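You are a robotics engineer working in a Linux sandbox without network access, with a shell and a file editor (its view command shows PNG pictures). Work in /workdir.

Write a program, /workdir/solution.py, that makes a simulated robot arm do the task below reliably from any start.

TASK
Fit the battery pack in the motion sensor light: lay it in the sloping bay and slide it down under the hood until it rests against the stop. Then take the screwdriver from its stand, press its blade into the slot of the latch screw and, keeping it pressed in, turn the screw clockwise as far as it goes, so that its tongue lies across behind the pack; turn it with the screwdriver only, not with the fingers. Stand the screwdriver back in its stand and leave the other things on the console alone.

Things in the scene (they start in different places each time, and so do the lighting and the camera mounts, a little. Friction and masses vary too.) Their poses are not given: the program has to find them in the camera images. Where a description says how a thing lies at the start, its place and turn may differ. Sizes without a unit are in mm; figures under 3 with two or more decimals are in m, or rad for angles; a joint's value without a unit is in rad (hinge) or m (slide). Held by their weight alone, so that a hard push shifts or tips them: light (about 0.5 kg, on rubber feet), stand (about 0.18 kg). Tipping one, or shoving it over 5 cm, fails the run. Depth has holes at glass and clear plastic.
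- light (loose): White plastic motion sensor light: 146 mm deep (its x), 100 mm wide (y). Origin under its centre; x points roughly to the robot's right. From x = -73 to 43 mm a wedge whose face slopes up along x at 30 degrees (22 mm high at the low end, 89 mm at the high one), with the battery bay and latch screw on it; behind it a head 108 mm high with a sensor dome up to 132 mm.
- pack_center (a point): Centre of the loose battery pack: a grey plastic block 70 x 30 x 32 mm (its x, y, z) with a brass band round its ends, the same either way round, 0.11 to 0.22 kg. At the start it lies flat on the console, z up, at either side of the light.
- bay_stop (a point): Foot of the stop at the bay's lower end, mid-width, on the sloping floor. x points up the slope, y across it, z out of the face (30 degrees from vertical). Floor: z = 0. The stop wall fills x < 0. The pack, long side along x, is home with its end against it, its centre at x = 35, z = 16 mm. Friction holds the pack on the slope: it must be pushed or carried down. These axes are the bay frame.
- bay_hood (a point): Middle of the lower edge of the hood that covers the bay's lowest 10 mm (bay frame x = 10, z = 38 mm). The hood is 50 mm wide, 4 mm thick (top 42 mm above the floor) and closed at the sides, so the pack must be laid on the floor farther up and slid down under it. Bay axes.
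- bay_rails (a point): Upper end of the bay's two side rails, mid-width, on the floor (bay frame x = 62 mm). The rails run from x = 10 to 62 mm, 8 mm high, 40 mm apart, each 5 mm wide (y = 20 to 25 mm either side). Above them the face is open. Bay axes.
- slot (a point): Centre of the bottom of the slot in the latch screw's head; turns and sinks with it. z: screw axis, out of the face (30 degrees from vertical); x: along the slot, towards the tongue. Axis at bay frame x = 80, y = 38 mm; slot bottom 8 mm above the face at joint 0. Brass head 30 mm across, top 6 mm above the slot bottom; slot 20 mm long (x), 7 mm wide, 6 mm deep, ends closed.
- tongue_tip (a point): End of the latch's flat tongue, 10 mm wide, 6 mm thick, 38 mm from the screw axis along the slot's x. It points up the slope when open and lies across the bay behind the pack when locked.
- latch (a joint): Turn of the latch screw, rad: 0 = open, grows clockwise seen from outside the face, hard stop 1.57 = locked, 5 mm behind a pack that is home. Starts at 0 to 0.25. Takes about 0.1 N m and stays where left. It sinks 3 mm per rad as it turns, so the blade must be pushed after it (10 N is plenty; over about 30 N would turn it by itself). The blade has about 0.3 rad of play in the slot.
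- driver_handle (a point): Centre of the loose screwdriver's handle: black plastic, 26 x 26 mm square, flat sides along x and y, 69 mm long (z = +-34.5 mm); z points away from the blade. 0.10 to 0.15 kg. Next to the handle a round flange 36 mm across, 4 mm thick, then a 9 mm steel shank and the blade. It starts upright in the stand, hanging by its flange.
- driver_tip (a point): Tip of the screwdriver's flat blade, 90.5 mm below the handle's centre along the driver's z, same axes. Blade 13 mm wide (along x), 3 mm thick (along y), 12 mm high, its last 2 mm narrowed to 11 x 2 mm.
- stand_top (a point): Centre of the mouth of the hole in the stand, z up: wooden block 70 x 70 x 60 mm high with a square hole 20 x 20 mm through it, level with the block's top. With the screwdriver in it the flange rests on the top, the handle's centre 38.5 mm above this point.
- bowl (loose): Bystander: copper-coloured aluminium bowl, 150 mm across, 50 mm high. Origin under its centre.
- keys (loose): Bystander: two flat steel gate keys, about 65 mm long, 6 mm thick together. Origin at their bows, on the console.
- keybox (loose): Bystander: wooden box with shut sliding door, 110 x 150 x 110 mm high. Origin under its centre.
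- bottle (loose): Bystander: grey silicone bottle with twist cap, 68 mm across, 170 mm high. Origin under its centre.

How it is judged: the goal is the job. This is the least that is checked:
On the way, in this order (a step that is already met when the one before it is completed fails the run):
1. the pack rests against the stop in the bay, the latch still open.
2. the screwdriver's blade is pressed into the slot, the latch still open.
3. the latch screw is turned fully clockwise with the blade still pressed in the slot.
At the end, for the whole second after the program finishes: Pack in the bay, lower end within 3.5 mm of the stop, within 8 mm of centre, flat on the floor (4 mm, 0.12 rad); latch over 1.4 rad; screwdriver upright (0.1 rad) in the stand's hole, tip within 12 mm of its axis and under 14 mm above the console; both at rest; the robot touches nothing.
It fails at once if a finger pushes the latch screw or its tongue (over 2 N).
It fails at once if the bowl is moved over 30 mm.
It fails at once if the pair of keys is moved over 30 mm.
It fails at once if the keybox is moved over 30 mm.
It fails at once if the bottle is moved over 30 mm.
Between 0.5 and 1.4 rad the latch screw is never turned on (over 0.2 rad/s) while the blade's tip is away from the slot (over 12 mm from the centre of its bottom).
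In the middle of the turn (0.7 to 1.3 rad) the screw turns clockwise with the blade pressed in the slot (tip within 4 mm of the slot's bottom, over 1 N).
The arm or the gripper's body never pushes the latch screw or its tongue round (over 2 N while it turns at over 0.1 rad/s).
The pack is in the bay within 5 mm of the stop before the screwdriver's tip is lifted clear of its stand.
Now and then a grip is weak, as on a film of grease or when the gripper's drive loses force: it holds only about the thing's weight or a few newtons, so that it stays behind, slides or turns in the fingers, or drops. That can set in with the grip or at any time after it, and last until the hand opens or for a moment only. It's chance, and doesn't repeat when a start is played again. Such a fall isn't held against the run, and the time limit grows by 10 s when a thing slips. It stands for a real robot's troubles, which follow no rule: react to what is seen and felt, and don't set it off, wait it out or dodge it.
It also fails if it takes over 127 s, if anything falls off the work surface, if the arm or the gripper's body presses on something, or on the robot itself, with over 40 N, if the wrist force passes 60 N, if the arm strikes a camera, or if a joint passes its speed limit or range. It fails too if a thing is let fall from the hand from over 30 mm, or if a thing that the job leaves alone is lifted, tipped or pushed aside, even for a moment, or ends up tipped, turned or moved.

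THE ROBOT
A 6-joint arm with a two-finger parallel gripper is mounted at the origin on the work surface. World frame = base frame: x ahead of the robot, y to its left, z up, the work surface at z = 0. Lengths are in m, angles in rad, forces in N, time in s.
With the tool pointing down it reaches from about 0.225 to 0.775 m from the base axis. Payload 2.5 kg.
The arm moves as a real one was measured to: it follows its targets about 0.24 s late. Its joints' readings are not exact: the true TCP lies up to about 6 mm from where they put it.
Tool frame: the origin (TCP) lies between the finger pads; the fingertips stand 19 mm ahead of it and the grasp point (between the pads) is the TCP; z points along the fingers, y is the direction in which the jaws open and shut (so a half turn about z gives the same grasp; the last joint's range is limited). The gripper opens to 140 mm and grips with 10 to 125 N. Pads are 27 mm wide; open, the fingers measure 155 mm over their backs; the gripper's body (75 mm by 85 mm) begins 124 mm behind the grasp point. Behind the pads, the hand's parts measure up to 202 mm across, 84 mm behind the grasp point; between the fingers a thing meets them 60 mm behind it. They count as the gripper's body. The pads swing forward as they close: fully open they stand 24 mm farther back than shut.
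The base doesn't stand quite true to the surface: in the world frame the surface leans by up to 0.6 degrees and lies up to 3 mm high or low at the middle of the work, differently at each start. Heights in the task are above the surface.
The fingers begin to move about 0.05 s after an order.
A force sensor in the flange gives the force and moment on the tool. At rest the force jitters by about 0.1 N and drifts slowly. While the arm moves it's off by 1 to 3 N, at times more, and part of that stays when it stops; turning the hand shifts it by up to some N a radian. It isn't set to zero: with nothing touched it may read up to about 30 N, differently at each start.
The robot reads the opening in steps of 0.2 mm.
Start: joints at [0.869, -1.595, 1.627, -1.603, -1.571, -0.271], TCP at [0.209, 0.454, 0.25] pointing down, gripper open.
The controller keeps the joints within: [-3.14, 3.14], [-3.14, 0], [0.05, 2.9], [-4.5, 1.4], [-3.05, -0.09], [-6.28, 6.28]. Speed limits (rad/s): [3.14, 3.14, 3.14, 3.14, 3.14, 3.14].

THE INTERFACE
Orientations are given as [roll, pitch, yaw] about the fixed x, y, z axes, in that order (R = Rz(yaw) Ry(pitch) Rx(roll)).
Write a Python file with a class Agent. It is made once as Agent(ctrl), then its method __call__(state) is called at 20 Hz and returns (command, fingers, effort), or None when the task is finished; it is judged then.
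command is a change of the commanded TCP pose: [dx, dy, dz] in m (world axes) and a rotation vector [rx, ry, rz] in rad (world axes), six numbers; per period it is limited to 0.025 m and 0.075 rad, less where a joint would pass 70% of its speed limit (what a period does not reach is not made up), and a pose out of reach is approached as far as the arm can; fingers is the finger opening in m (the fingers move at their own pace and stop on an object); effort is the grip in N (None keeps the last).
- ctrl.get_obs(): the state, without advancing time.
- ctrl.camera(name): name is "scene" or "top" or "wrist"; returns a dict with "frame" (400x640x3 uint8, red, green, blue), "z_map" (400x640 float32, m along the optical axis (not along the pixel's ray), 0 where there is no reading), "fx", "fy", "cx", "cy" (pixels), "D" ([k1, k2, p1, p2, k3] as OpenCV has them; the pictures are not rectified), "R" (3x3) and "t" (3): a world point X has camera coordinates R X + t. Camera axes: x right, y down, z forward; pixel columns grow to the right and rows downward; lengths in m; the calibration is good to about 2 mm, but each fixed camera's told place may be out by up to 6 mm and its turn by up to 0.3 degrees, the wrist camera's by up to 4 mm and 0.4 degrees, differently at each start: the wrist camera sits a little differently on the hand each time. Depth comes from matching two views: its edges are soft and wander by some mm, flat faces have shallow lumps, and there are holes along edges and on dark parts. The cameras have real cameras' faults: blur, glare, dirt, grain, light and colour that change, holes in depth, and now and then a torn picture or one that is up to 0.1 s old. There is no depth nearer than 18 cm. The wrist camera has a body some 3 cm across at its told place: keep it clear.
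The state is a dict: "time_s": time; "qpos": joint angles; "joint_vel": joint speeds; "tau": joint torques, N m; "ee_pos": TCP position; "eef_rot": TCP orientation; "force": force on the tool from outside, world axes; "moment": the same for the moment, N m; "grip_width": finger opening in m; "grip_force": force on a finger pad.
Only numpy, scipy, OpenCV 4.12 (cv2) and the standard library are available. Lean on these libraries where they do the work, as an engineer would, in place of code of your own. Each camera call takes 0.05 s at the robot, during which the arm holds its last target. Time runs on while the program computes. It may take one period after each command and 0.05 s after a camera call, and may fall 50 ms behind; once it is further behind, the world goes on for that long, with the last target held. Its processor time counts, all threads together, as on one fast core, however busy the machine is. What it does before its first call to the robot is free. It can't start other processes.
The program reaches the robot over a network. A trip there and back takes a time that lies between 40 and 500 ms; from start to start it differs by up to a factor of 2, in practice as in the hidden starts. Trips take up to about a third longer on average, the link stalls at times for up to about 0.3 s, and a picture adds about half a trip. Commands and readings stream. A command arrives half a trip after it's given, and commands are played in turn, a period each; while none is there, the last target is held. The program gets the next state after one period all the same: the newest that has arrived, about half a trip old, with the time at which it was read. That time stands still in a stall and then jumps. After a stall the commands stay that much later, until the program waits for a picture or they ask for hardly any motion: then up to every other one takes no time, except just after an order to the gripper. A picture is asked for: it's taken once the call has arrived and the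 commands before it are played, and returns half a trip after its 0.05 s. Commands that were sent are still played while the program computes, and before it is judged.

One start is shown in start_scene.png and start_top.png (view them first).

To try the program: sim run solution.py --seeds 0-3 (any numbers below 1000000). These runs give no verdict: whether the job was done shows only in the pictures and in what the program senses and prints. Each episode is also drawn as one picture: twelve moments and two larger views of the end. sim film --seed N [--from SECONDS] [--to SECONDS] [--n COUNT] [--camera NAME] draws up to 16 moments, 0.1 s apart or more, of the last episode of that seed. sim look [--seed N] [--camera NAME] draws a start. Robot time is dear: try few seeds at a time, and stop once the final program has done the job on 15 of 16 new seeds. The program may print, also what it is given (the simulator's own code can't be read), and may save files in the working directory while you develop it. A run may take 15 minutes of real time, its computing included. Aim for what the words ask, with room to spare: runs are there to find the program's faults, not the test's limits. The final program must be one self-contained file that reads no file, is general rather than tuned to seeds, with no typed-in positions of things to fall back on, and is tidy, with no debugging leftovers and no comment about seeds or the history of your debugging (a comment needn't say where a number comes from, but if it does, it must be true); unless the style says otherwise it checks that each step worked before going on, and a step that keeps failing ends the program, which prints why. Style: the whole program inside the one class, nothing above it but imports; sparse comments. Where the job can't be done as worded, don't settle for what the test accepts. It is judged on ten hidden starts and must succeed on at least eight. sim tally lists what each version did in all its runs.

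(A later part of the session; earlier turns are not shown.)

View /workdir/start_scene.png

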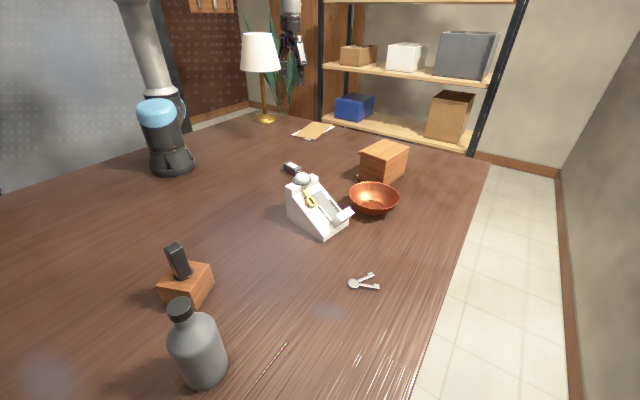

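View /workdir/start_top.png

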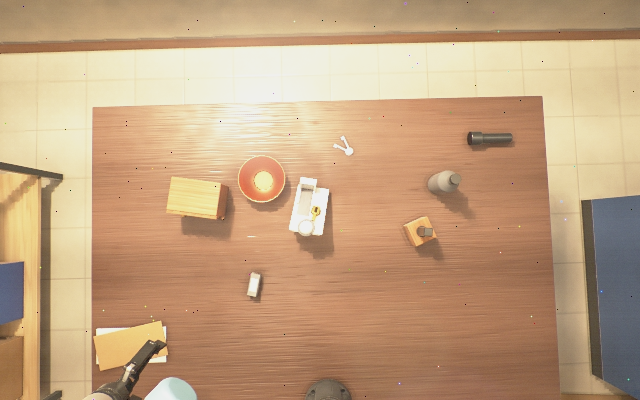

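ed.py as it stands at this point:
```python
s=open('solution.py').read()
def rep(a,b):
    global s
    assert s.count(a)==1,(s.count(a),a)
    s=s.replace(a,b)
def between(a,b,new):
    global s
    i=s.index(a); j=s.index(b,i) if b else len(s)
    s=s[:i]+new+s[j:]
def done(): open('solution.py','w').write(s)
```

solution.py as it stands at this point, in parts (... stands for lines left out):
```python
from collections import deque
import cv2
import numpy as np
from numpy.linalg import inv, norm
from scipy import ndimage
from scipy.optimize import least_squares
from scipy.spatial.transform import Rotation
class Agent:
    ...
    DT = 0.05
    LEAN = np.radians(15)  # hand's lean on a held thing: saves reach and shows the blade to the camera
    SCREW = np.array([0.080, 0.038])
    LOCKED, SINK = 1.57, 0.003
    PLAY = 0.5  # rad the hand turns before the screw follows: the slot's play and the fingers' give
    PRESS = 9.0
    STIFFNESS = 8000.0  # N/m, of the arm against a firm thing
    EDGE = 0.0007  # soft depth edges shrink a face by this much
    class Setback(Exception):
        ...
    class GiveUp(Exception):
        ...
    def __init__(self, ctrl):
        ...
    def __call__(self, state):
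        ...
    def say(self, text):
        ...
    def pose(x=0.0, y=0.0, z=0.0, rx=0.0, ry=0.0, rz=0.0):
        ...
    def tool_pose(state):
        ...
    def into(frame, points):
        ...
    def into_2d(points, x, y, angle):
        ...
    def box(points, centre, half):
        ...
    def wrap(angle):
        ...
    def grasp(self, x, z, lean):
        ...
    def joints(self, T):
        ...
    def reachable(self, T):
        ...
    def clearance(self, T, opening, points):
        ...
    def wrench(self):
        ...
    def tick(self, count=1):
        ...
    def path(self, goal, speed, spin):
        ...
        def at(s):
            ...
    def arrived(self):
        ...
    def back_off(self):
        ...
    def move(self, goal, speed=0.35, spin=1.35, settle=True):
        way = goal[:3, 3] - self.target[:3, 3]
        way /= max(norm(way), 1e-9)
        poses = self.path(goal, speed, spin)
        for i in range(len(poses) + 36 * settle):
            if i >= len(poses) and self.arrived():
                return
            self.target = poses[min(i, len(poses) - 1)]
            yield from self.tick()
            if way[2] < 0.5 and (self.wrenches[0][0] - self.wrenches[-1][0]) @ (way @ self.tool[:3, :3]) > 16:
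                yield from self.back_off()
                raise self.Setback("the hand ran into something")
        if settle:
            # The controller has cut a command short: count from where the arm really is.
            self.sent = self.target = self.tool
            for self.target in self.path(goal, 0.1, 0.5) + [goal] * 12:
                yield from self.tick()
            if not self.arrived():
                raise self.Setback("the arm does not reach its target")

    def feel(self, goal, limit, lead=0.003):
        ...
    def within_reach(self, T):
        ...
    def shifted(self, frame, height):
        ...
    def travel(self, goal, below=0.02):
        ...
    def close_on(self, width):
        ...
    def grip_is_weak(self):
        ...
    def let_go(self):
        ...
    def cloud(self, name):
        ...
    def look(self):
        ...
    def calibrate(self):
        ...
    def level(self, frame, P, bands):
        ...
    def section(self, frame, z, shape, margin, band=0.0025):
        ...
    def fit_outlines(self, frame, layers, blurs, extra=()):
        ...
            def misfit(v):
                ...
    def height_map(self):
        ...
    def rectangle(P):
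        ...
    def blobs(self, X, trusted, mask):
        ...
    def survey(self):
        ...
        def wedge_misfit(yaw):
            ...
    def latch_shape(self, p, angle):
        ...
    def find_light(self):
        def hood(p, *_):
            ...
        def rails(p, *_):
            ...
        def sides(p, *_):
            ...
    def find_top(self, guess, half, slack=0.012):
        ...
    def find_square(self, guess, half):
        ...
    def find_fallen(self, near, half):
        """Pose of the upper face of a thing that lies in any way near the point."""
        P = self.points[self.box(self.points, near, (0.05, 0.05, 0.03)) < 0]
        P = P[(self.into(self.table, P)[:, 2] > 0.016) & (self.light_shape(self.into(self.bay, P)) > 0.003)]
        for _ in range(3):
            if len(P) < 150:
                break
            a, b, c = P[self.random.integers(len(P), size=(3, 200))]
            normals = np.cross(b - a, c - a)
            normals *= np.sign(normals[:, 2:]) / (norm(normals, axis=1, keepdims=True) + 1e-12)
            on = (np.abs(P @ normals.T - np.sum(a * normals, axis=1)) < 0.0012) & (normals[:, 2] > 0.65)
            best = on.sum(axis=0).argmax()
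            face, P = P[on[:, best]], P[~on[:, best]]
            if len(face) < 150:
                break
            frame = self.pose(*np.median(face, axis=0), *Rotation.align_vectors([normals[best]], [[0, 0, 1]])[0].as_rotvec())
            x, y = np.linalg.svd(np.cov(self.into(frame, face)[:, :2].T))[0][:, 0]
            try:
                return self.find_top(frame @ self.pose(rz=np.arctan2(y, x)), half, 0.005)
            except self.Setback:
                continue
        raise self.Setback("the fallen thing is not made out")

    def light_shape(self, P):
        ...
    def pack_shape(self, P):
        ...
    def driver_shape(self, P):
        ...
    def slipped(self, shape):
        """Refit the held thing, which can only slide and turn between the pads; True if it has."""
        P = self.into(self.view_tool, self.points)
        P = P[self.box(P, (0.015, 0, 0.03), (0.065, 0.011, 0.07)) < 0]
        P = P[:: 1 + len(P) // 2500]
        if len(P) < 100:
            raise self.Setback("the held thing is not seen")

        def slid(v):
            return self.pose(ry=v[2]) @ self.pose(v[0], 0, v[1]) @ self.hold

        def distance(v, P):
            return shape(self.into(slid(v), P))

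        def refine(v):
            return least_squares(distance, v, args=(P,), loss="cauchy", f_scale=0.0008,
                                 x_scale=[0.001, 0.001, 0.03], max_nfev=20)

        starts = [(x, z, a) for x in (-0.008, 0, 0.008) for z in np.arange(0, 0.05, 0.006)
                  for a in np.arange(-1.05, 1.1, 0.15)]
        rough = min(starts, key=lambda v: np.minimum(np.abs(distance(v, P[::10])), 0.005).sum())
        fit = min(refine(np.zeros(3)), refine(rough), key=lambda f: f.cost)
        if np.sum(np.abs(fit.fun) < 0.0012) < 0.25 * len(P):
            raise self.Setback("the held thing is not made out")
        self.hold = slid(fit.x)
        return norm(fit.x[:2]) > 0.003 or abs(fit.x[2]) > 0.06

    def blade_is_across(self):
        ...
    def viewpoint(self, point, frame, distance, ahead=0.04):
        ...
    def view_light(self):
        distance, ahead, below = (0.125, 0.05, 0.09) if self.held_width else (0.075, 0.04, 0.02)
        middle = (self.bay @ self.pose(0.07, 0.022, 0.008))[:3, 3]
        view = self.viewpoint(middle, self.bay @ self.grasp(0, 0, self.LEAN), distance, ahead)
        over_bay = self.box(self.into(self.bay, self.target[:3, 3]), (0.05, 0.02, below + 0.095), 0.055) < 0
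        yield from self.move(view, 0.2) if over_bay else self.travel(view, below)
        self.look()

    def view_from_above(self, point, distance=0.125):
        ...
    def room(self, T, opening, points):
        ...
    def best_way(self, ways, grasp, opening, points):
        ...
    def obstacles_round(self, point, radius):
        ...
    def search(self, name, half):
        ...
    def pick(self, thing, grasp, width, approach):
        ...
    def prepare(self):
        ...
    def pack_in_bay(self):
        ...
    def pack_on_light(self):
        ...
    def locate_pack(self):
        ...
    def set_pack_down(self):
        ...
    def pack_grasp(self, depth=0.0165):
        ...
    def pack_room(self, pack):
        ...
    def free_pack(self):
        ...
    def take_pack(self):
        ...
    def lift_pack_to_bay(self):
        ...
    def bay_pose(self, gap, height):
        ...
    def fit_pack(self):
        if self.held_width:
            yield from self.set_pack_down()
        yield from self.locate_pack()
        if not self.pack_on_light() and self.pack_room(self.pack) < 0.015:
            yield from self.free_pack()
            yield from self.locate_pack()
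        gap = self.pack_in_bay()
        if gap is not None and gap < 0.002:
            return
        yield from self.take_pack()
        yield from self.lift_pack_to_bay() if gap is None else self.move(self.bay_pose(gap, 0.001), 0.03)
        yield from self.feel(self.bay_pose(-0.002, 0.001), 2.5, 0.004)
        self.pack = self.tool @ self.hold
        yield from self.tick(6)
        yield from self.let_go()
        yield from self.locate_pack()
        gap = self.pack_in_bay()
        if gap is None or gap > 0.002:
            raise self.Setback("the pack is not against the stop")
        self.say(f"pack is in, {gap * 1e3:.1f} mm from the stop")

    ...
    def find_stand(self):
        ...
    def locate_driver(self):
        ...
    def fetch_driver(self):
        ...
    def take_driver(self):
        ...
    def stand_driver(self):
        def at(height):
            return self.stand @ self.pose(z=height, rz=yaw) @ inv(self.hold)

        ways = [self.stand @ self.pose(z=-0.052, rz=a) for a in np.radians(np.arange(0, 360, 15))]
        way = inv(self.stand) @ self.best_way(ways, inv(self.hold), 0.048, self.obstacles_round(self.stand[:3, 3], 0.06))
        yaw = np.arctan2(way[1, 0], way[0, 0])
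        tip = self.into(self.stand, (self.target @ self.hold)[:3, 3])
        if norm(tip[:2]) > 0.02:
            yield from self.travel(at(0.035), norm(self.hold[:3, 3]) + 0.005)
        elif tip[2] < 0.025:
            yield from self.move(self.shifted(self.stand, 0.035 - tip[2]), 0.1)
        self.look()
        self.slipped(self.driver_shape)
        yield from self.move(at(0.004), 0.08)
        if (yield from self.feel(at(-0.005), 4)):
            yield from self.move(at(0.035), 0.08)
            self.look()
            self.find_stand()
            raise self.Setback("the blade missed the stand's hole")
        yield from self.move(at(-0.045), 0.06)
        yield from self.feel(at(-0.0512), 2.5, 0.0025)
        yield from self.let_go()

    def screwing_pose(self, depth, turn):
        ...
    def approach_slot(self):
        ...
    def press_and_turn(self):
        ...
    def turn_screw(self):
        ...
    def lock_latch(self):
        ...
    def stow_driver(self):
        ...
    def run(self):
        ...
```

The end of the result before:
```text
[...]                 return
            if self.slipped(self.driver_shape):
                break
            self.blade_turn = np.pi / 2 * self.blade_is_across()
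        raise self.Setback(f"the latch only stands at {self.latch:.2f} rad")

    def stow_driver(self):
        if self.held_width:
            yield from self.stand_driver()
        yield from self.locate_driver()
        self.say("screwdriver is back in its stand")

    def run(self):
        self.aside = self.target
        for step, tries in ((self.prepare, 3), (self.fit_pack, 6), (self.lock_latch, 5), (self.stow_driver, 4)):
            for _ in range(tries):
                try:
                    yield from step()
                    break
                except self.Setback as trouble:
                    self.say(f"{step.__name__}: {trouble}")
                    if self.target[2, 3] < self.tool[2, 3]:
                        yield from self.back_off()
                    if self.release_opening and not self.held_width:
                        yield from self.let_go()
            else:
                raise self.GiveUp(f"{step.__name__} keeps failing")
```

```bash
cd /workdir; python3 - <<'E'
from ed import *
between("        way = inv(self.stand) @ self.best_way(ways","        yield from self.move(at(-0.045)","""        others = self.obstacles_round(self.stand[:3, 3], 0.06)
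        way = inv(self.stand) @ self.best_way(ways, inv(self.hold), 0.048, others)
        yaw = np.arctan2(way[1, 0], way[0, 0])
        tip = self.into(self.stand, (self.target @ self.hold)[:3, 3])
        if norm(tip[:2]) > 0.02:
            yield from self.travel(at(0.035), norm(self.hold[:3, 3]) + 0.005)
            self.look()
            self.slipped(self.driver_shape)
        if norm(tip[:2]) > 0.02 or tip[2] > -0.003:
            yield from self.move(at(0.004), 0.08)
            if (yield from self.feel(at(-0.005), 4)):
                yield from self.move(at(0.035), 0.08)
                self.look()
                self.find_stand()
                self.slipped(self.driver_shape)
                raise self.Setback("the blade missed the stand's hole")
""")
rep("np.arange(0, 0.05, 0.006)","np.arange(0, 0.061, 0.006)")
rep("36 * settle","60 * settle")
rep("""            for self.target in self.path(goal, 0.1, 0.5) + [goal] * 12:
""","""            for T in self.path(goal, 0.1, 0.5) + [goal] * 16:
                self.target = T
""")
rep("""            frame = self.pose(*np.median(face, axis=0), *Rotation.align_vectors([normals[best]], [[0, 0, 1]])[0].as_rotvec())
""","""            tilt = Rotation.align_vectors([normals[best]], [[0, 0, 1]])[0]
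            frame = self.pose(*np.median(face, axis=0), *tilt.as_rotvec())
""")
rep("""        if gap is not None and gap < 0.002:
            return
""","""        if gap is not None and gap < 0.002:
            self.say("pack is in")
            return
""")
rep("""        yield from self.lift_pack_to_bay() if gap is None else self.move(self.bay_pose(gap, 0.001), 0.03)
""","""        if gap is None:
            yield from self.lift_pack_to_bay()
        else:
            yield from self.move(self.bay_pose(gap, 0.001), 0.03)
""")
rep("""        yield from self.move(view, 0.2) if over_bay else self.travel(view, below)
""","""        yield from (self.move(view, 0.2) if over_bay else self.travel(view, below))
""")
done()
E
awk 'length>120{print FILENAME": "NR}' solution.py; sed -n 336,660p solution.py
```

```bash
cd /workdir; sim run solution.py --seeds 200-207
```

```text

    def fit_outlines(self, frame, layers, blurs, extra=()):
        """Shift and turn the frame in its plane until the outlines (height, shape) match the view."""
        extra = list(extra)
        for blur in blurs:
            cuts = [self.section(frame, z, lambda p: shape(p, *extra), 4 * blur) for z, shape in layers]
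            if sum(on.sum() for _, on in cuts) < 60:
                raise self.Setback("an outline is not seen")

            def misfit(v):
                edges = [shape(self.into_2d(xy, *v[:3]), *v[3:]) for (xy, _), (_, shape) in zip(cuts, layers)]
                inside = 0.5 - 0.5 * np.tanh((np.concatenate(edges) + self.EDGE) / blur)
                return inside - np.concatenate([on for _, on in cuts])

            fit = least_squares(misfit, [0, 0, 0] + extra, x_scale=[0.001, 0.001] + [0.03] * (1 + len(extra)),
                                ftol=1e-4, max_nfev=12)
            frame, extra = frame @ self.pose(*fit.x[:2], rz=fit.x[2]), list(fit.x[3:])
        if np.mean(np.abs(fit.fun) > 0.7) > 0.18:
            raise self.Setback("an outline does not match")
        return frame, extra

    def height_map(self):
        """The top camera's points in the table's frame, their smoothed heights, and which to trust."""
        X = self.cloud("top")[0]
        desk = (X[..., 0] > 0.2) & (X[..., 0] < 0.9) & (np.abs(X[..., 1]) < 0.56)
        self.table = self.level(np.eye(4), X[desk & (np.abs(X[..., 2]) < 0.02)][::9], (0.01, 0.006, 0.004))
        X = np.nan_to_num(self.into(self.table, X))
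        h = cv2.medianBlur(np.where(desk & (X[..., 2] < 0.2), X[..., 2], 0).astype(np.float32), 3)
        return X, h, desk & (np.abs(X[..., 2] - h) < 0.008)

    @staticmethod
    def rectangle(P):
        """Centre, sorted sides and direction of the long side of the rectangle round the points."""
        centre, size, angle = cv2.minAreaRect(P[:, :2].astype(np.float32))
        return centre, np.sort(size), np.radians(angle + 90 * (size[0] < size[1]))

    def blobs(self, X, trusted, mask):
        labels, count = ndimage.label(ndimage.binary_opening(mask, np.ones((3, 3))))
        for P in (X[trusted & (labels == i + 1)] for i in range(count)):
            if len(P) > 25:
                yield P, *self.rectangle(P)

    def survey(self):
        """Rough places of the light, the pack and the driver from the top camera."""
        X, h, desk = self.height_map()
        light = handle = None
        for P, _, size, _ in self.blobs(X, desk, h > 0.097):
            top = np.percentile(P[:, 2], 97)
            middle = P[P[:, 2] > top - 0.01, :2].mean(axis=0)
            if 0.12 < top < 0.145 and size[1] < 0.06:
                handle = middle
            elif 0.12 < top < 0.145 and size[0] < 0.08 and size[1] < 0.125:
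                light = middle
        if light is None or handle is None:
            raise self.Setback("the light or the screwdriver is not seen")
        P = X[desk & (norm(X[..., :2] - light, axis=-1) < 0.15)]

        def wedge_misfit(yaw):
            p = self.into_2d(P[:, :2], *light, yaw)
            wedge = self.box(p, (-0.07, 0), (0.05, 0.05)) < 0
            return np.minimum(np.abs(P[wedge, 2] - 0.098 - 0.577 * p[wedge, 0]), 0.015).mean()

        yaw = min(np.radians(np.arange(0, 360, 3)), key=wedge_misfit)
        body = self.pose(*light, rz=yaw) @ self.pose(-0.058)
        self.bay = self.table @ body @ self.pose(-0.0626, -0.018, 0.028, ry=-np.pi / 6)
        on_light = self.box(self.into(body, X)[..., :2], (-0.01, 0), (0.085, 0.05)) < 0.012
        packs = [(np.abs(size - (0.028, 0.068)).sum(), centre, angle)
                 for _, centre, size, angle in self.blobs(X, desk, (np.abs(h - 0.032) < 0.008) & ~on_light)
                 if norm(centre) < 0.8]
        misfit, centre, angle = min(packs, default=(1, 0, 0))
        if misfit > 0.025:
            raise self.Setback("the pack is not seen")
        pack = self.pose(*centre, 0.016, rz=angle)
        self.pack, self.pack_place = self.table @ pack, None
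        self.stand = self.table @ self.pose(*handle, 0.06)
        is_pack = self.box(self.into(pack, X)[..., :2], 0, (0.035, 0.015)) < 0.012
        self.obstacles = self.into(inv(self.table), X[desk & (h > 0.015) & ~is_pack])
        self.bare_heights = ndimage.maximum_filter(np.where(is_pack, 0, h), 3)

    def latch_shape(self, p, angle):
        p = self.into_2d(p, *self.SCREW, -angle)
        solid = np.minimum.reduce([self.box(p, 0, (0.0135, 0.008)), self.box(p, 0, (0.010, 0.0115)),
                                   self.box(p, (0.019, 0), (0.019, 0.005))])
        return np.maximum(solid, -self.box(p, 0, (0.010, 0.0035)))

    def find_light(self):
        def hood(p, *_):
            return self.box(p, (-0.001, 0), (0.011, 0.025))

        def rails(p, *_):
            return self.box(np.c_[p[:, 0], np.abs(p[:, 1])], (0.03, 0.0225), (0.032, 0.0025))

        def sides(p, *_):
            return self.box(p, (0.188, 0.018), (0.2, 0.05))

        bay = self.bay
        for blurs in ((0.006, 0.003), (0.0015,)):
            P = self.into(bay, self.points)
            bay = self.level(bay, P[self.box(P, (0.06, 0.018, 0), (0.05, 0.045, 0.014)) < 0][::3],
                             (0.005, 0.003, 0.0015, 0.001))
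            bay, _ = self.fit_outlines(bay, [(0, sides), (0.042, hood)], blurs)
        P = self.into(bay, self.points)
        spokes = P[np.abs(P[:, 2] - 0.011) < 0.005, :2] - self.SCREW
        angles = -np.arctan2(spokes[:, 1], spokes[:, 0])[np.abs(norm(spokes, axis=1) - 0.028) < 0.008]
        angle = max(np.arange(0, 1.6, 0.04), key=lambda a: np.sum(np.abs(angles - a) < 0.18))
        layers = [(0.0135 - self.SINK * angle, self.latch_shape)]
        bay, (angle,) = self.fit_outlines(bay, layers + [(0.008, rails), (0, sides), (0.042, hood)],
                                          (0.0015,), [angle])
        screw = self.pose(*self.SCREW, rz=-angle)
        latch, _ = self.fit_outlines(bay, [(layers[0][0], lambda p: self.latch_shape(p, angle))], (0.001,))
        self.bay, self.latch, self.light_known = bay, angle, True
        self.slot = bay @ screw @ self.pose(z=0.008 - self.SINK * angle)
        self.slot[:3, 3] = (latch @ screw @ self.pose(z=0.008 - self.SINK * angle))[:3, 3]

    def find_top(self, guess, half, slack=0.012):
        """Pose of a flat rectangular face near the guess."""
        P = self.into(guess, self.points)
        face = self.level(guess, P[self.box(P, 0, (*half, slack)) < 0], (0.005, 0.002, 0.0015))
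        return self.fit_outlines(face, [(0, lambda p: self.box(p, 0, half))], (0.005, 0.002, 0.001))[0]

    def find_square(self, guess, half):
        """Pose of a level square face near the guess, whatever its turn."""
        P = self.into(guess, self.points)
        P = P[self.box(P, 0, (half + 0.025, half + 0.025, 0.014)) < 0]
        if len(P) < 100:
            raise self.Setback("a square face is not seen")
        z = max(np.arange(-0.012, 0.012, 0.001), key=lambda z: np.sum(np.abs(P[:, 2] - z) < 0.001))
        P = P[np.abs(P[:, 2] - z) < 0.002]
        P = P[norm(P[:, :2] - np.median(P[:, :2], axis=0), axis=1) < 1.5 * half + 0.008]
        centre, _, angle = self.rectangle(P)
        face = guess @ self.pose(*centre, np.median(P[:, 2]), rz=angle)
        return self.fit_outlines(face, [(0, lambda p: self.box(p, 0, (half, half)))], (0.002, 0.001))[0]

    def find_fallen(self, near, half):
        """Pose of the upper face of a thing that lies in any way near the point."""
        P = self.points[self.box(self.points, near, (0.05, 0.05, 0.03)) < 0]
        P = P[(self.into(self.table, P)[:, 2] > 0.016) & (self.light_shape(self.into(self.bay, P)) > 0.003)]
        for _ in range(3):
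            if len(P) < 150:
                break
            a, b, c = P[self.random.integers(len(P), size=(3, 200))]
            normals = np.cross(b - a, c - a)
            normals *= np.sign(normals[:, 2:]) / (norm(normals, axis=1, keepdims=True) + 1e-12)
            on = (np.abs(P @ normals.T - np.sum(a * normals, axis=1)) < 0.0012) & (normals[:, 2] > 0.65)
            best = on.sum(axis=0).argmax()
            face, P = P[on[:, best]], P[~on[:, best]]
            if len(face) < 150:
                break
            tilt = Rotation.align_vectors([normals[best]], [[0, 0, 1]])[0]
            frame = self.pose(*np.median(face, axis=0), *tilt.as_rotvec())
            x, y = np.linalg.svd(np.cov(self.into(frame, face)[:, :2].T))[0][:, 0]
            try:
                return self.find_top(frame @ self.pose(rz=np.arctan2(y, x)), half, 0.005)
            except self.Setback:
                continue
        raise self.Setback("the fallen thing is not made out")

    def light_shape(self, P):
        return np.minimum.reduce([self.box(P, (0.055, 0.018, -0.043), (0.07, 0.05, 0.057)),
                                  self.box(P, (-0.001, 0, 0.021), (0.011, 0.025, 0.021)),
                                  self.box(P, (0.152, 0.018, -0.03), (0.03, 0.05, 0.063))])

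    def pack_shape(self, P):
        return self.box(P, 0, (0.035, 0.015, 0.016))

    def driver_shape(self, P):
        radius = norm(P[..., :2], axis=-1)
        turned = np.stack([radius, P[..., 2]], axis=-1)
        return np.minimum.reduce([self.box(P, (0, 0, 0.0905), (0.013, 0.013, 0.0345)),
                                  self.box(turned, (0, 0.054), (0.018, 0.002)),
                                  self.box(turned, (0, 0.032), (0.0045, 0.020))])

    def slipped(self, shape):
        """Refit the held thing, which can only slide and turn between the pads; True if it has."""
        P = self.into(self.view_tool, self.points)
        P = P[self.box(P, (0.015, 0, 0.03), (0.065, 0.011, 0.07)) < 0]
        P = P[:: 1 + len(P) // 2500]
        if len(P) < 100:
            raise self.Setback("the held thing is not seen")

        def slid(v):
            return self.pose(ry=v[2]) @ self.pose(v[0], 0, v[1]) @ self.hold

        def distance(v, P):
            return shape(self.into(slid(v), P))

        def refine(v):
            return least_squares(distance, v, args=(P,), loss="cauchy", f_scale=0.0008,
                                 x_scale=[0.001, 0.001, 0.03], max_nfev=20)

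        starts = [(x, z, a) for x in (-0.008, 0, 0.008) for z in np.arange(0, 0.061, 0.006)
                  for a in np.arange(-1.05, 1.1, 0.15)]
        rough = min(starts, key=lambda v: np.minimum(np.abs(distance(v, P[::10])), 0.005).sum())
        fit = min(refine(np.zeros(3)), refine(rough), key=lambda f: f.cost)
        if np.sum(np.abs(fit.fun) < 0.0012) < 0.25 * len(P):
            raise self.Setback("the held thing is not made out")
        self.hold = slid(fit.x)
        return norm(fit.x[:2]) > 0.003 or abs(fit.x[2]) > 0.06

    def blade_is_across(self):
        """Whether the held driver's blade lies along the jaws' direction: its handle does not tell."""
        driver = self.view_tool @ self.hold
        P, eye = self.into(driver, self.points), self.into(driver, self.eye)
        P = P[norm(P, axis=1) < 0.25]
        met = eye + (P - eye) * (eye[0] / (eye[0] - P[:, :1]))
        solid = norm(P - met, axis=1) < 0.013
        y, z = np.abs(met[:, 1]), met[:, 2]
        # Seen aslant, a blade across is wide at the tip, and one along the hand sticks out past it.
        wide, long = (np.abs(y - 0.0045) < 0.001) & (np.abs(z) < 0.002), (y < 0.001) & (np.abs(z + 0.009) < 0.003)
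        return solid[wide].sum() / max(wide.sum(), 1) > solid[long].sum() / max(long.sum(), 1)

    # ---- the job ----

    def viewpoint(self, point, frame, distance, ahead=0.04):
        """Tool pose, turned as the frame, that has the point in clear view ahead of the TCP."""
        T = frame.copy()
        for extra in np.arange(0, 0.13, 0.02):
            T[:3, 3] = point - frame[:3, :3] @ (ahead, 0, distance + extra)
            if self.clearance(T, self.opening, self.obstacles) > 0.015:
                break
        return self.within_reach(T)

    def view_light(self):
        distance, ahead, below = (0.125, 0.05, 0.09) if self.held_width else (0.075, 0.04, 0.02)
        middle = (self.bay @ self.pose(0.07, 0.022, 0.008))[:3, 3]
        view = self.viewpoint(middle, self.bay @ self.grasp(0, 0, self.LEAN), distance, ahead)
        over_bay = self.box(self.into(self.bay, self.target[:3, 3]), (0.05, 0.02, below + 0.095), 0.055) < 0
        yield from (self.move(view, 0.2) if over_bay else self.travel(view, below))
        self.look()

    def view_from_above(self, point, distance=0.125):
        """Look down on the point, turning the hand as little as may be."""
        yaw = np.arctan2(self.target[1, 0], self.target[0, 0])
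        yield from self.travel(self.viewpoint(point, self.pose(rz=yaw) @ self.grasp(0, 0, 0), distance, 0.05))
        self.look()

    def room(self, T, opening, points):
        """The hand's clearance at T and on its way down to it; none if T is out of reach."""
        if not self.reachable(T):
            return 0.0
        return min(self.clearance(self.pose(z=z) @ T, opening, points) for z in (0, 0.03, 0.06, 0.1))

    def best_way(self, ways, grasp, opening, points):
        """Of a thing's equal poses, one in which the hand is clear and turns little."""
        rooms = np.array([self.room(way @ grasp, opening, points) for way in ways])
        if rooms.max() < 0.003:
            raise self.Setback("the hand cannot get at it")
        turns = Rotation.from_matrix((inv(self.target) @ ways @ grasp)[:, :3, :3]).magnitude()
        return ways[np.argmin(turns + 400 * np.maximum(0, 0.025 - rooms))]

    def obstacles_round(self, point, radius):
        return self.obstacles[norm(self.obstacles[:, :2] - point[:2], axis=1) > radius]

    def search(self, name, half):
        """Find a dropped thing: from the top camera with the arm aside, then from close by."""
        self.opening = 0.07
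        yield from self.travel(self.aside)
        X, h, desk = self.height_map()
        new = h > self.bare_heights + 0.012
        if name == "screwdriver":
            new &= self.box(self.into(inv(self.table) @ self.pack, X), 0, (0.035, 0.015, 0.016)) > 0.008
        found = [P for P, *_ in self.blobs(X, desk, new)]
        if not found:
            raise self.Setback(f"the {name} is nowhere to be seen")
        near = self.into(inv(self.table), np.median(max(found, key=len), axis=0))
        yield from self.view_from_above(near)
        return self.find_fallen(near, half)

    def pick(self, thing, grasp, width, approach):
        self.opening = width + 0.022
        start = self.pose(*approach) @ thing @ grasp
        if min(self.clearance(T, self.opening, self.obstacles) for T in self.path(start, 0.5, 3)[::3]) < 0.012:
            yield from self.travel(start)
        else:
            yield from self.move(start, 0.2, settle=False)
            yield from self.tick(3)
        self.release_opening, self.release_rise = self.opening, 0.08 if width < 0.03 else 0.045
        yield from self.move(thing @ grasp, 0.08)
        self.hold = self.planned_hold = inv(grasp)
        yield from self.close_on(width)

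    def prepare(self):
        if self.target is not self.aside:
            yield from self.travel(self.aside)
        self.survey()
        yield from self.view_light()
        self.calibrate()
        self.find_light()

    # ---- the pack ----

    def pack_in_bay(self):
        """The pack's distance from the stop if it lies flat between the rails, else None."""
        T = inv(self.bay) @ self.pack
        flat = abs(T[2, 3] - 0.016) < 0.003 and T[2, 2] > 0.997 and abs(T[1, 0]) < 0.2
        return T[0, 3] - 0.035 if flat and abs(T[1, 3]) < 0.007 and 0.03 < T[0, 3] < 0.09 else None

    def pack_on_light(self):
        return self.light_shape(self.into(self.bay, self.pack[:3, 3])) < 0.025 and self.pack[2, 3] > 0.04

    def locate_pack(self):
        top, half = self.pack @ self.pose(z=0.016), (0.035, 0.015)
        if self.pack_on_light():
            self.opening = 0.1
            yield from self.view_light()
            self.find_light()
        else:
            self.opening = 0.07
            pack = max(self.pack, self.pack @ self.pose(rz=np.pi), key=lambda T: T[:3, 0] @ self.target[:3, 0])
            yield from self.travel(self.viewpoint(top[:3, 3], pack @ self.grasp(0, 0, 0), 0.095))
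            self.look()
        try:
            top = self.find_top(top, half)
        except self.Setback:
            try:
                top = self.find_fallen(top[:3, 3], half)
            except self.Setback:
                top = yield from self.search("pack", half)
        pack = top @ self.pose(z=-0.016)
        if self.pack_place is None:
            # Bring the top camera's map into line with the wrist camera's.
            self.obstacles += np.clip((pack - self.pack)[:3, 3], -0.015, 0.015)
            self.pack_place = pack
        self.pack = pack
```

```text
seed 200: ran (73.17 s, 2.42 s of it while the program computed)
  peaks (forces smoothed over 0.04 s; joint_speed as a share of its limit): {'wrist_N': 12.64, 'joint_speed': 0.51}
  printed:
    [ 27.8 s] pack is in, 0.1 mm from the stop
    [ 55.9 s] latch is locked, at 1.58 rad
    [ 70.9 s] screwdriver is back in its stand
seed 201: ran (64.31 s, 2.38 s of it while the program computed)
  peaks (forces smoothed over 0.04 s; joint_speed as a share of its limit): {'wrist_N': 11.41, 'joint_speed': 0.54}
  printed:
    [ 24.1 s] pack is in, 0.3 mm from the stop
    [ 49.0 s] latch is locked, at 1.57 rad
    [ 62.3 s] screwdriver is back in its stand
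seed 202: ran (84.4 s, 2.87 s of it while the program computed)
  peaks (forces smoothed over 0.04 s; joint_speed as a share of its limit): {'wrist_N': 11.0, 'joint_speed': 0.53}
  printed:
    [ 26.5 s] pack is in, -0.1 mm from the stop
    [ 35.5 s] lock_latch: the screwdriver is not held firmly
    [ 68.3 s] latch is locked, at 1.58 rad
    [ 82.3 s] screwdriver is back in its stand
seed 203: ran (73.19 s, 2.57 s of it while the program computed)
  peaks (forces smoothed over 0.04 s; joint_speed as a share of its limit): {'wrist_N': 18.99, 'joint_speed': 0.52}
  printed:
    [ 11.2 s] fit_pack: it fell from the fingers
    [ 32.2 s] pack is in, -0.0 mm from the stop
    [ 57.5 s] latch is locked, at 1.56 rad
    [ 71.1 s] screwdriver is back in its stand
seed 204: ran (69.09 s, 2.46 s of it while the program computed)
  peaks (forces smoothed over 0.04 s; joint_speed as a share of its limit): {'wrist_N': 12.17, 'joint_speed': 0.51}
  printed:
    [ 26.4 s] pack is in, 0.1 mm from the stop
    [ 53.2 s] latch is locked, at 1.59 rad
    [ 67.0 s] screwdriver is back in its stand
seed 205: ran (73.88 s, 2.62 s of it while the program computed)
  peaks (forces smoothed over 0.04 s; joint_speed as a share of its limit): {'wrist_N': 29.66, 'joint_speed': 0.52}
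  printed:
    [ 12.0 s] fit_pack: it fell from the fingers
    [ 32.8 s] pack is in, 0.1 mm from the stop
    [ 58.0 s] latch is locked, at 1.57 rad
    [ 71.8 s] screwdriver is back in its stand
seed 206: ran (85.28 s, 3.12 s of it while the program computed)
  peaks (forces smoothed over 0.04 s; joint_speed as a share of its limit): {'wrist_N': 17.89, 'joint_speed': 0.54}
  printed:
    [ 25.6 s] pack is in, -0.2 mm from the stop
    [ 34.4 s] lock_latch: it fell from the fingers
    [ 42.5 s] lock_latch: it fell from the fingers
    [ 68.2 s] latch is locked, at 1.57 rad
    [ 83.1 s] screwdriver is back in its stand
seed 207: ran (70.13 s, 2.56 s of it while the program computed)
  peaks (forces smoothed over 0.04 s; joint_speed as a share of its limit): {'wrist_N': 13.4, 'joint_speed': 0.53}
  printed:
    [ 26.3 s] pack is in, 0.0 mm from the stop
    [ 53.1 s] latch is locked, at 1.58 rad
    [ 67.9 s] screwdriver is back in its stand
seed 200 drawn, picture: /workdir/pics/film_78_200.png
seed 201 drawn, picture: /workdir/pics/film_78_201.png
seed 202 drawn, picture: /workdir/pics/film_78_202.png
seed 203 drawn, picture: /workdir/pics/film_78_203.png
seed 204 drawn, picture: /workdir/pics/film_78_204.png
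seed 205 drawn, picture: /workdir/pics/film_78_205.png
seed 206 drawn, picture: /workdir/pics/film_78_206.png
seed 207 drawn, picture: /workdir/pics/film_78_207.png
8 run
```

```bash
cd /workdir; sim run solution.py --seeds 208-215; sim tally | tail -2; sim film --seed 205 --from 10.5 --to 22 --n 16 --camera wrist
```

```text
seed 208: ran (64.33 s, 2.55 s of it while the program computed)
  peaks (forces smoothed over 0.04 s; joint_speed as a share of its limit): {'wrist_N': 9.47, 'joint_speed': 0.53}
  printed:
    [ 24.0 s] pack is in, 0.3 mm from the stop
    [ 49.1 s] latch is locked, at 1.59 rad
    [ 62.3 s] screwdriver is back in its stand
seed 209: ran (64.13 s, 2.59 s of it while the program computed)
  peaks (forces smoothed over 0.04 s; joint_speed as a share of its limit): {'wrist_N': 15.41, 'joint_speed': 0.54}
  printed:
    [ 23.5 s] pack is in, 0.0 mm from the stop
    [ 48.5 s] latch is locked, at 1.59 rad
    [ 62.1 s] screwdriver is back in its stand
seed 210: ran (71.11 s, 2.53 s of it while the program computed)
  peaks (forces smoothed over 0.04 s; joint_speed as a share of its limit): {'wrist_N': 18.69, 'joint_speed': 0.54}
  printed:
    [ 27.0 s] pack is in, 0.2 mm from the stop
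    [ 53.9 s] latch is locked, at 1.59 rad
    [ 68.8 s] screwdriver is back in its stand
seed 211: ran (69.42 s, 2.42 s of it while the program computed)
  peaks (forces smoothed over 0.04 s; joint_speed as a share of its limit): {'wrist_N': 13.28, 'joint_speed': 0.54}
  printed:
    [ 26.1 s] pack is in, -0.1 mm from the stop
    [ 52.7 s] latch is locked, at 1.58 rad
    [ 67.2 s] screwdriver is back in its stand
seed 212: ran (74.46 s, 2.67 s of it while the program computed)
  peaks (forces smoothed over 0.04 s; joint_speed as a share of its limit): {'wrist_N': 14.14, 'joint_speed': 0.53}
  printed:
    [ 27.8 s] pack is in, 0.3 mm from the stop
    [ 56.6 s] latch is locked, at 1.57 rad
    [ 72.2 s] screwdriver is back in its stand
seed 213: ran (69.69 s, 2.33 s of it while the program computed)
  peaks (forces smoothed over 0.04 s; joint_speed as a share of its limit): {'wrist_N': 13.21, 'joint_speed': 0.54}
  printed:
    [ 26.4 s] pack is in, 0.4 mm from the stop
    [ 53.4 s] latch is locked, at 1.59 rad
    [ 67.5 s] screwdriver is back in its stand
seed 214: ran (89.98 s, 3.09 s of it while the program computed)
  peaks (forces smoothed over 0.04 s; joint_speed as a share of its limit): {'wrist_N': 14.49, 'joint_speed': 0.54}
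  printed:
    [ 25.6 s] pack is in, 0.4 mm from the stop
    [ 37.6 s] lock_latch: the screwdriver slipped on the way
    [ 73.6 s] latch is locked, at 1.58 rad
    [ 87.8 s] screwdriver is back in its stand
seed 215: ran (65.51 s, 2.33 s of it while the program computed)
  peaks (forces smoothed over 0.04 s; joint_speed as a share of its limit): {'wrist_N': 9.55, 'joint_speed': 0.54}
  printed:
    [ 23.8 s] pack is in, 0.1 mm from the stop
    [ 49.8 s] latch is locked, at 1.57 rad
    [ 63.5 s] screwdriver is back in its stand
seed 208 drawn, picture: /workdir/pics/film_86_208.png
seed 209 drawn, picture: /workdir/pics/film_86_209.png
seed 210 drawn, picture: /workdir/pics/film_86_210.png
seed 211 drawn, picture: /workdir/pics/film_86_211.png
seed 212 drawn, picture: /workdir/pics/film_86_212.png
seed 213 drawn, picture: /workdir/pics/film_86_213.png
seed 214 drawn, picture: /workdir/pics/film_86_214.png
seed 215 drawn, picture: /workdir/pics/film_86_215.png
8 run
version 11, dev.py: 4 runs, on seeds 4,102,106,110; peak wrist force 15 N, highest fall 86 mm, largest shift of a thing to be left alone 0 mm
version 12, solution.py as it stands: 16 runs, on seeds 200-215; peak wrist force 30 N, highest fall 1 mm, largest shift of a thing to be left alone 0 mm
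picture: /workdir/pics/part_1_205.png
```

```bash
cd /workdir; python3 - <<'E'
import cv2,numpy as np
t=[]
for s in range(200,216):
    im=cv2.imread('pics/film_%d_%d.png'%(78 if s<208 else 86,s))[675:]
    im=cv2.resize(im,None,fx=.8,fy=.8,interpolation=cv2.INTER_AREA)[40:300];cv2.putText(im,str(s),(5,25),0,.8,(0,255,0),2);t.append(im)
cv2.imwrite('a.png',np.vstack([np.hstack(t[i:i+2]) for i in range(0,16,2)]))
E
```

View /workdir/a.png

View /workdir/pics/part_1_205.png

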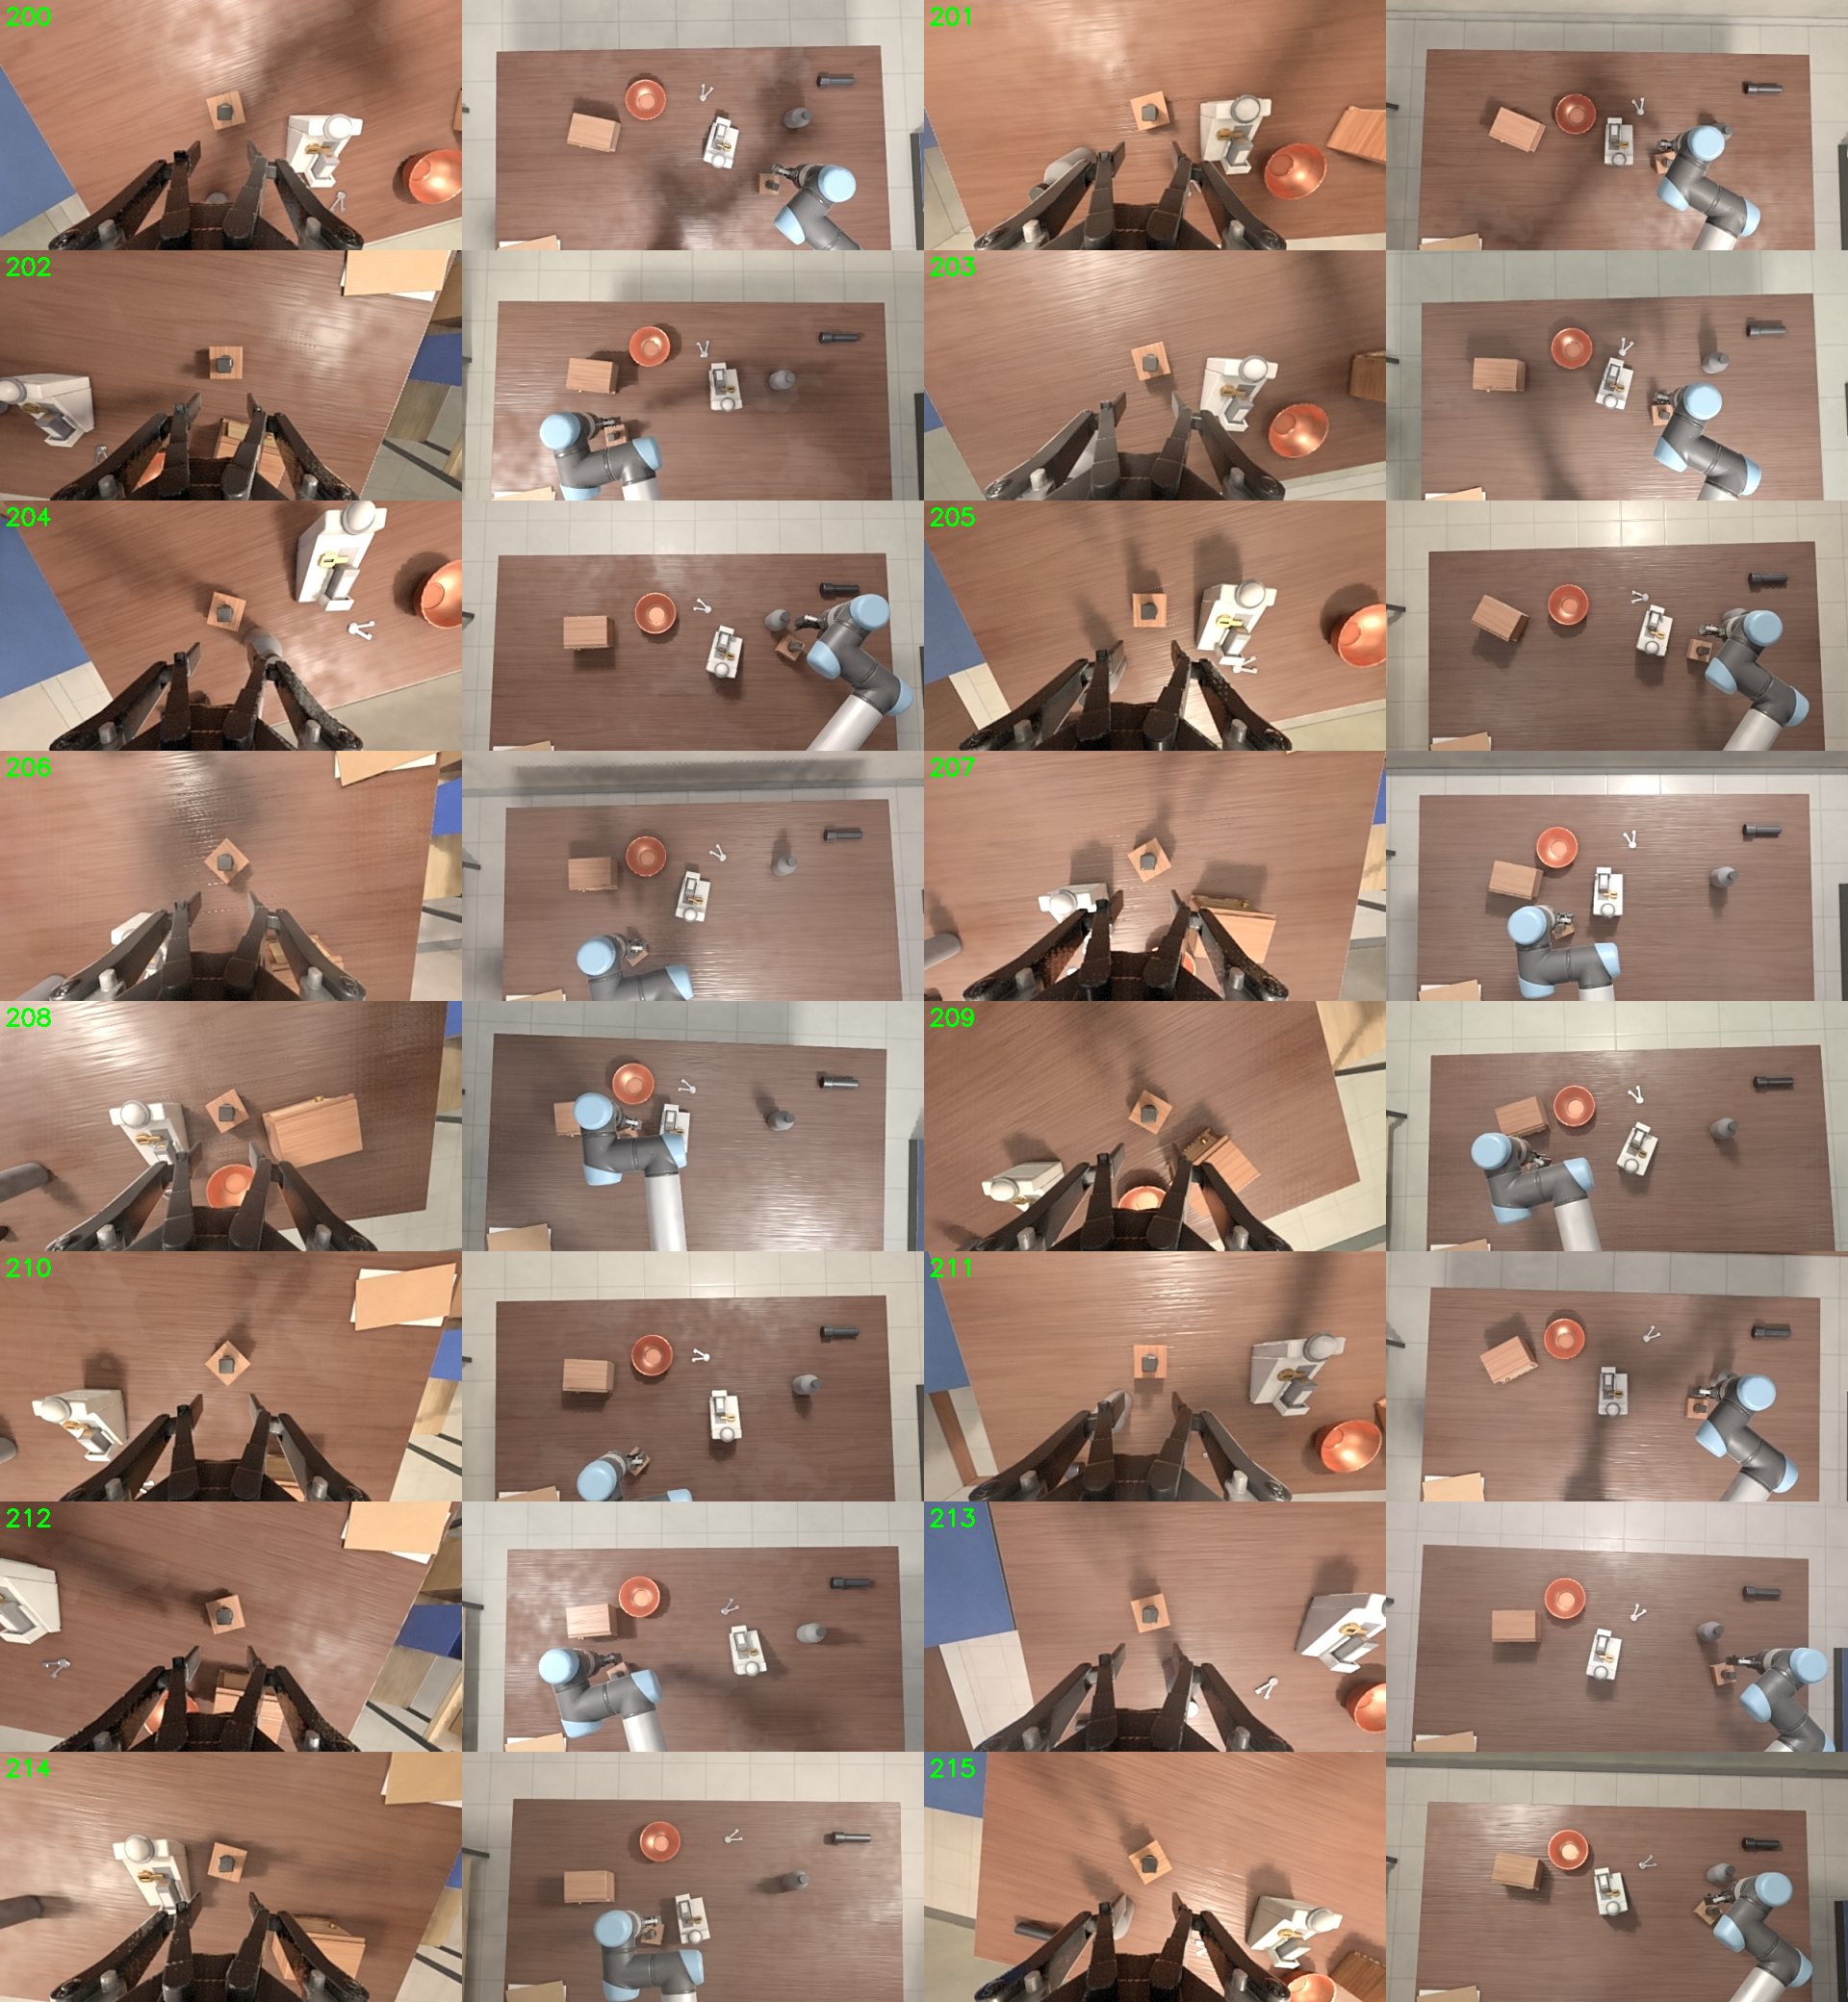

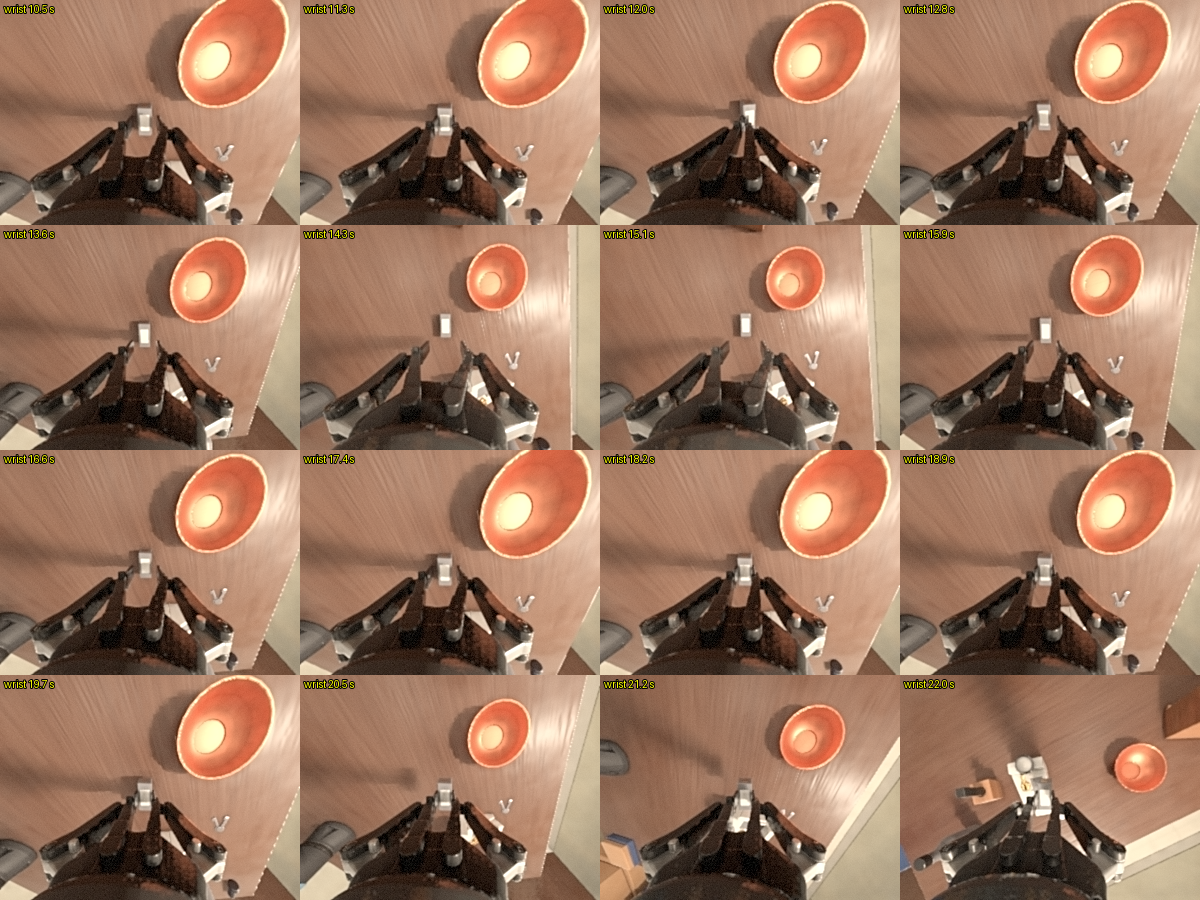

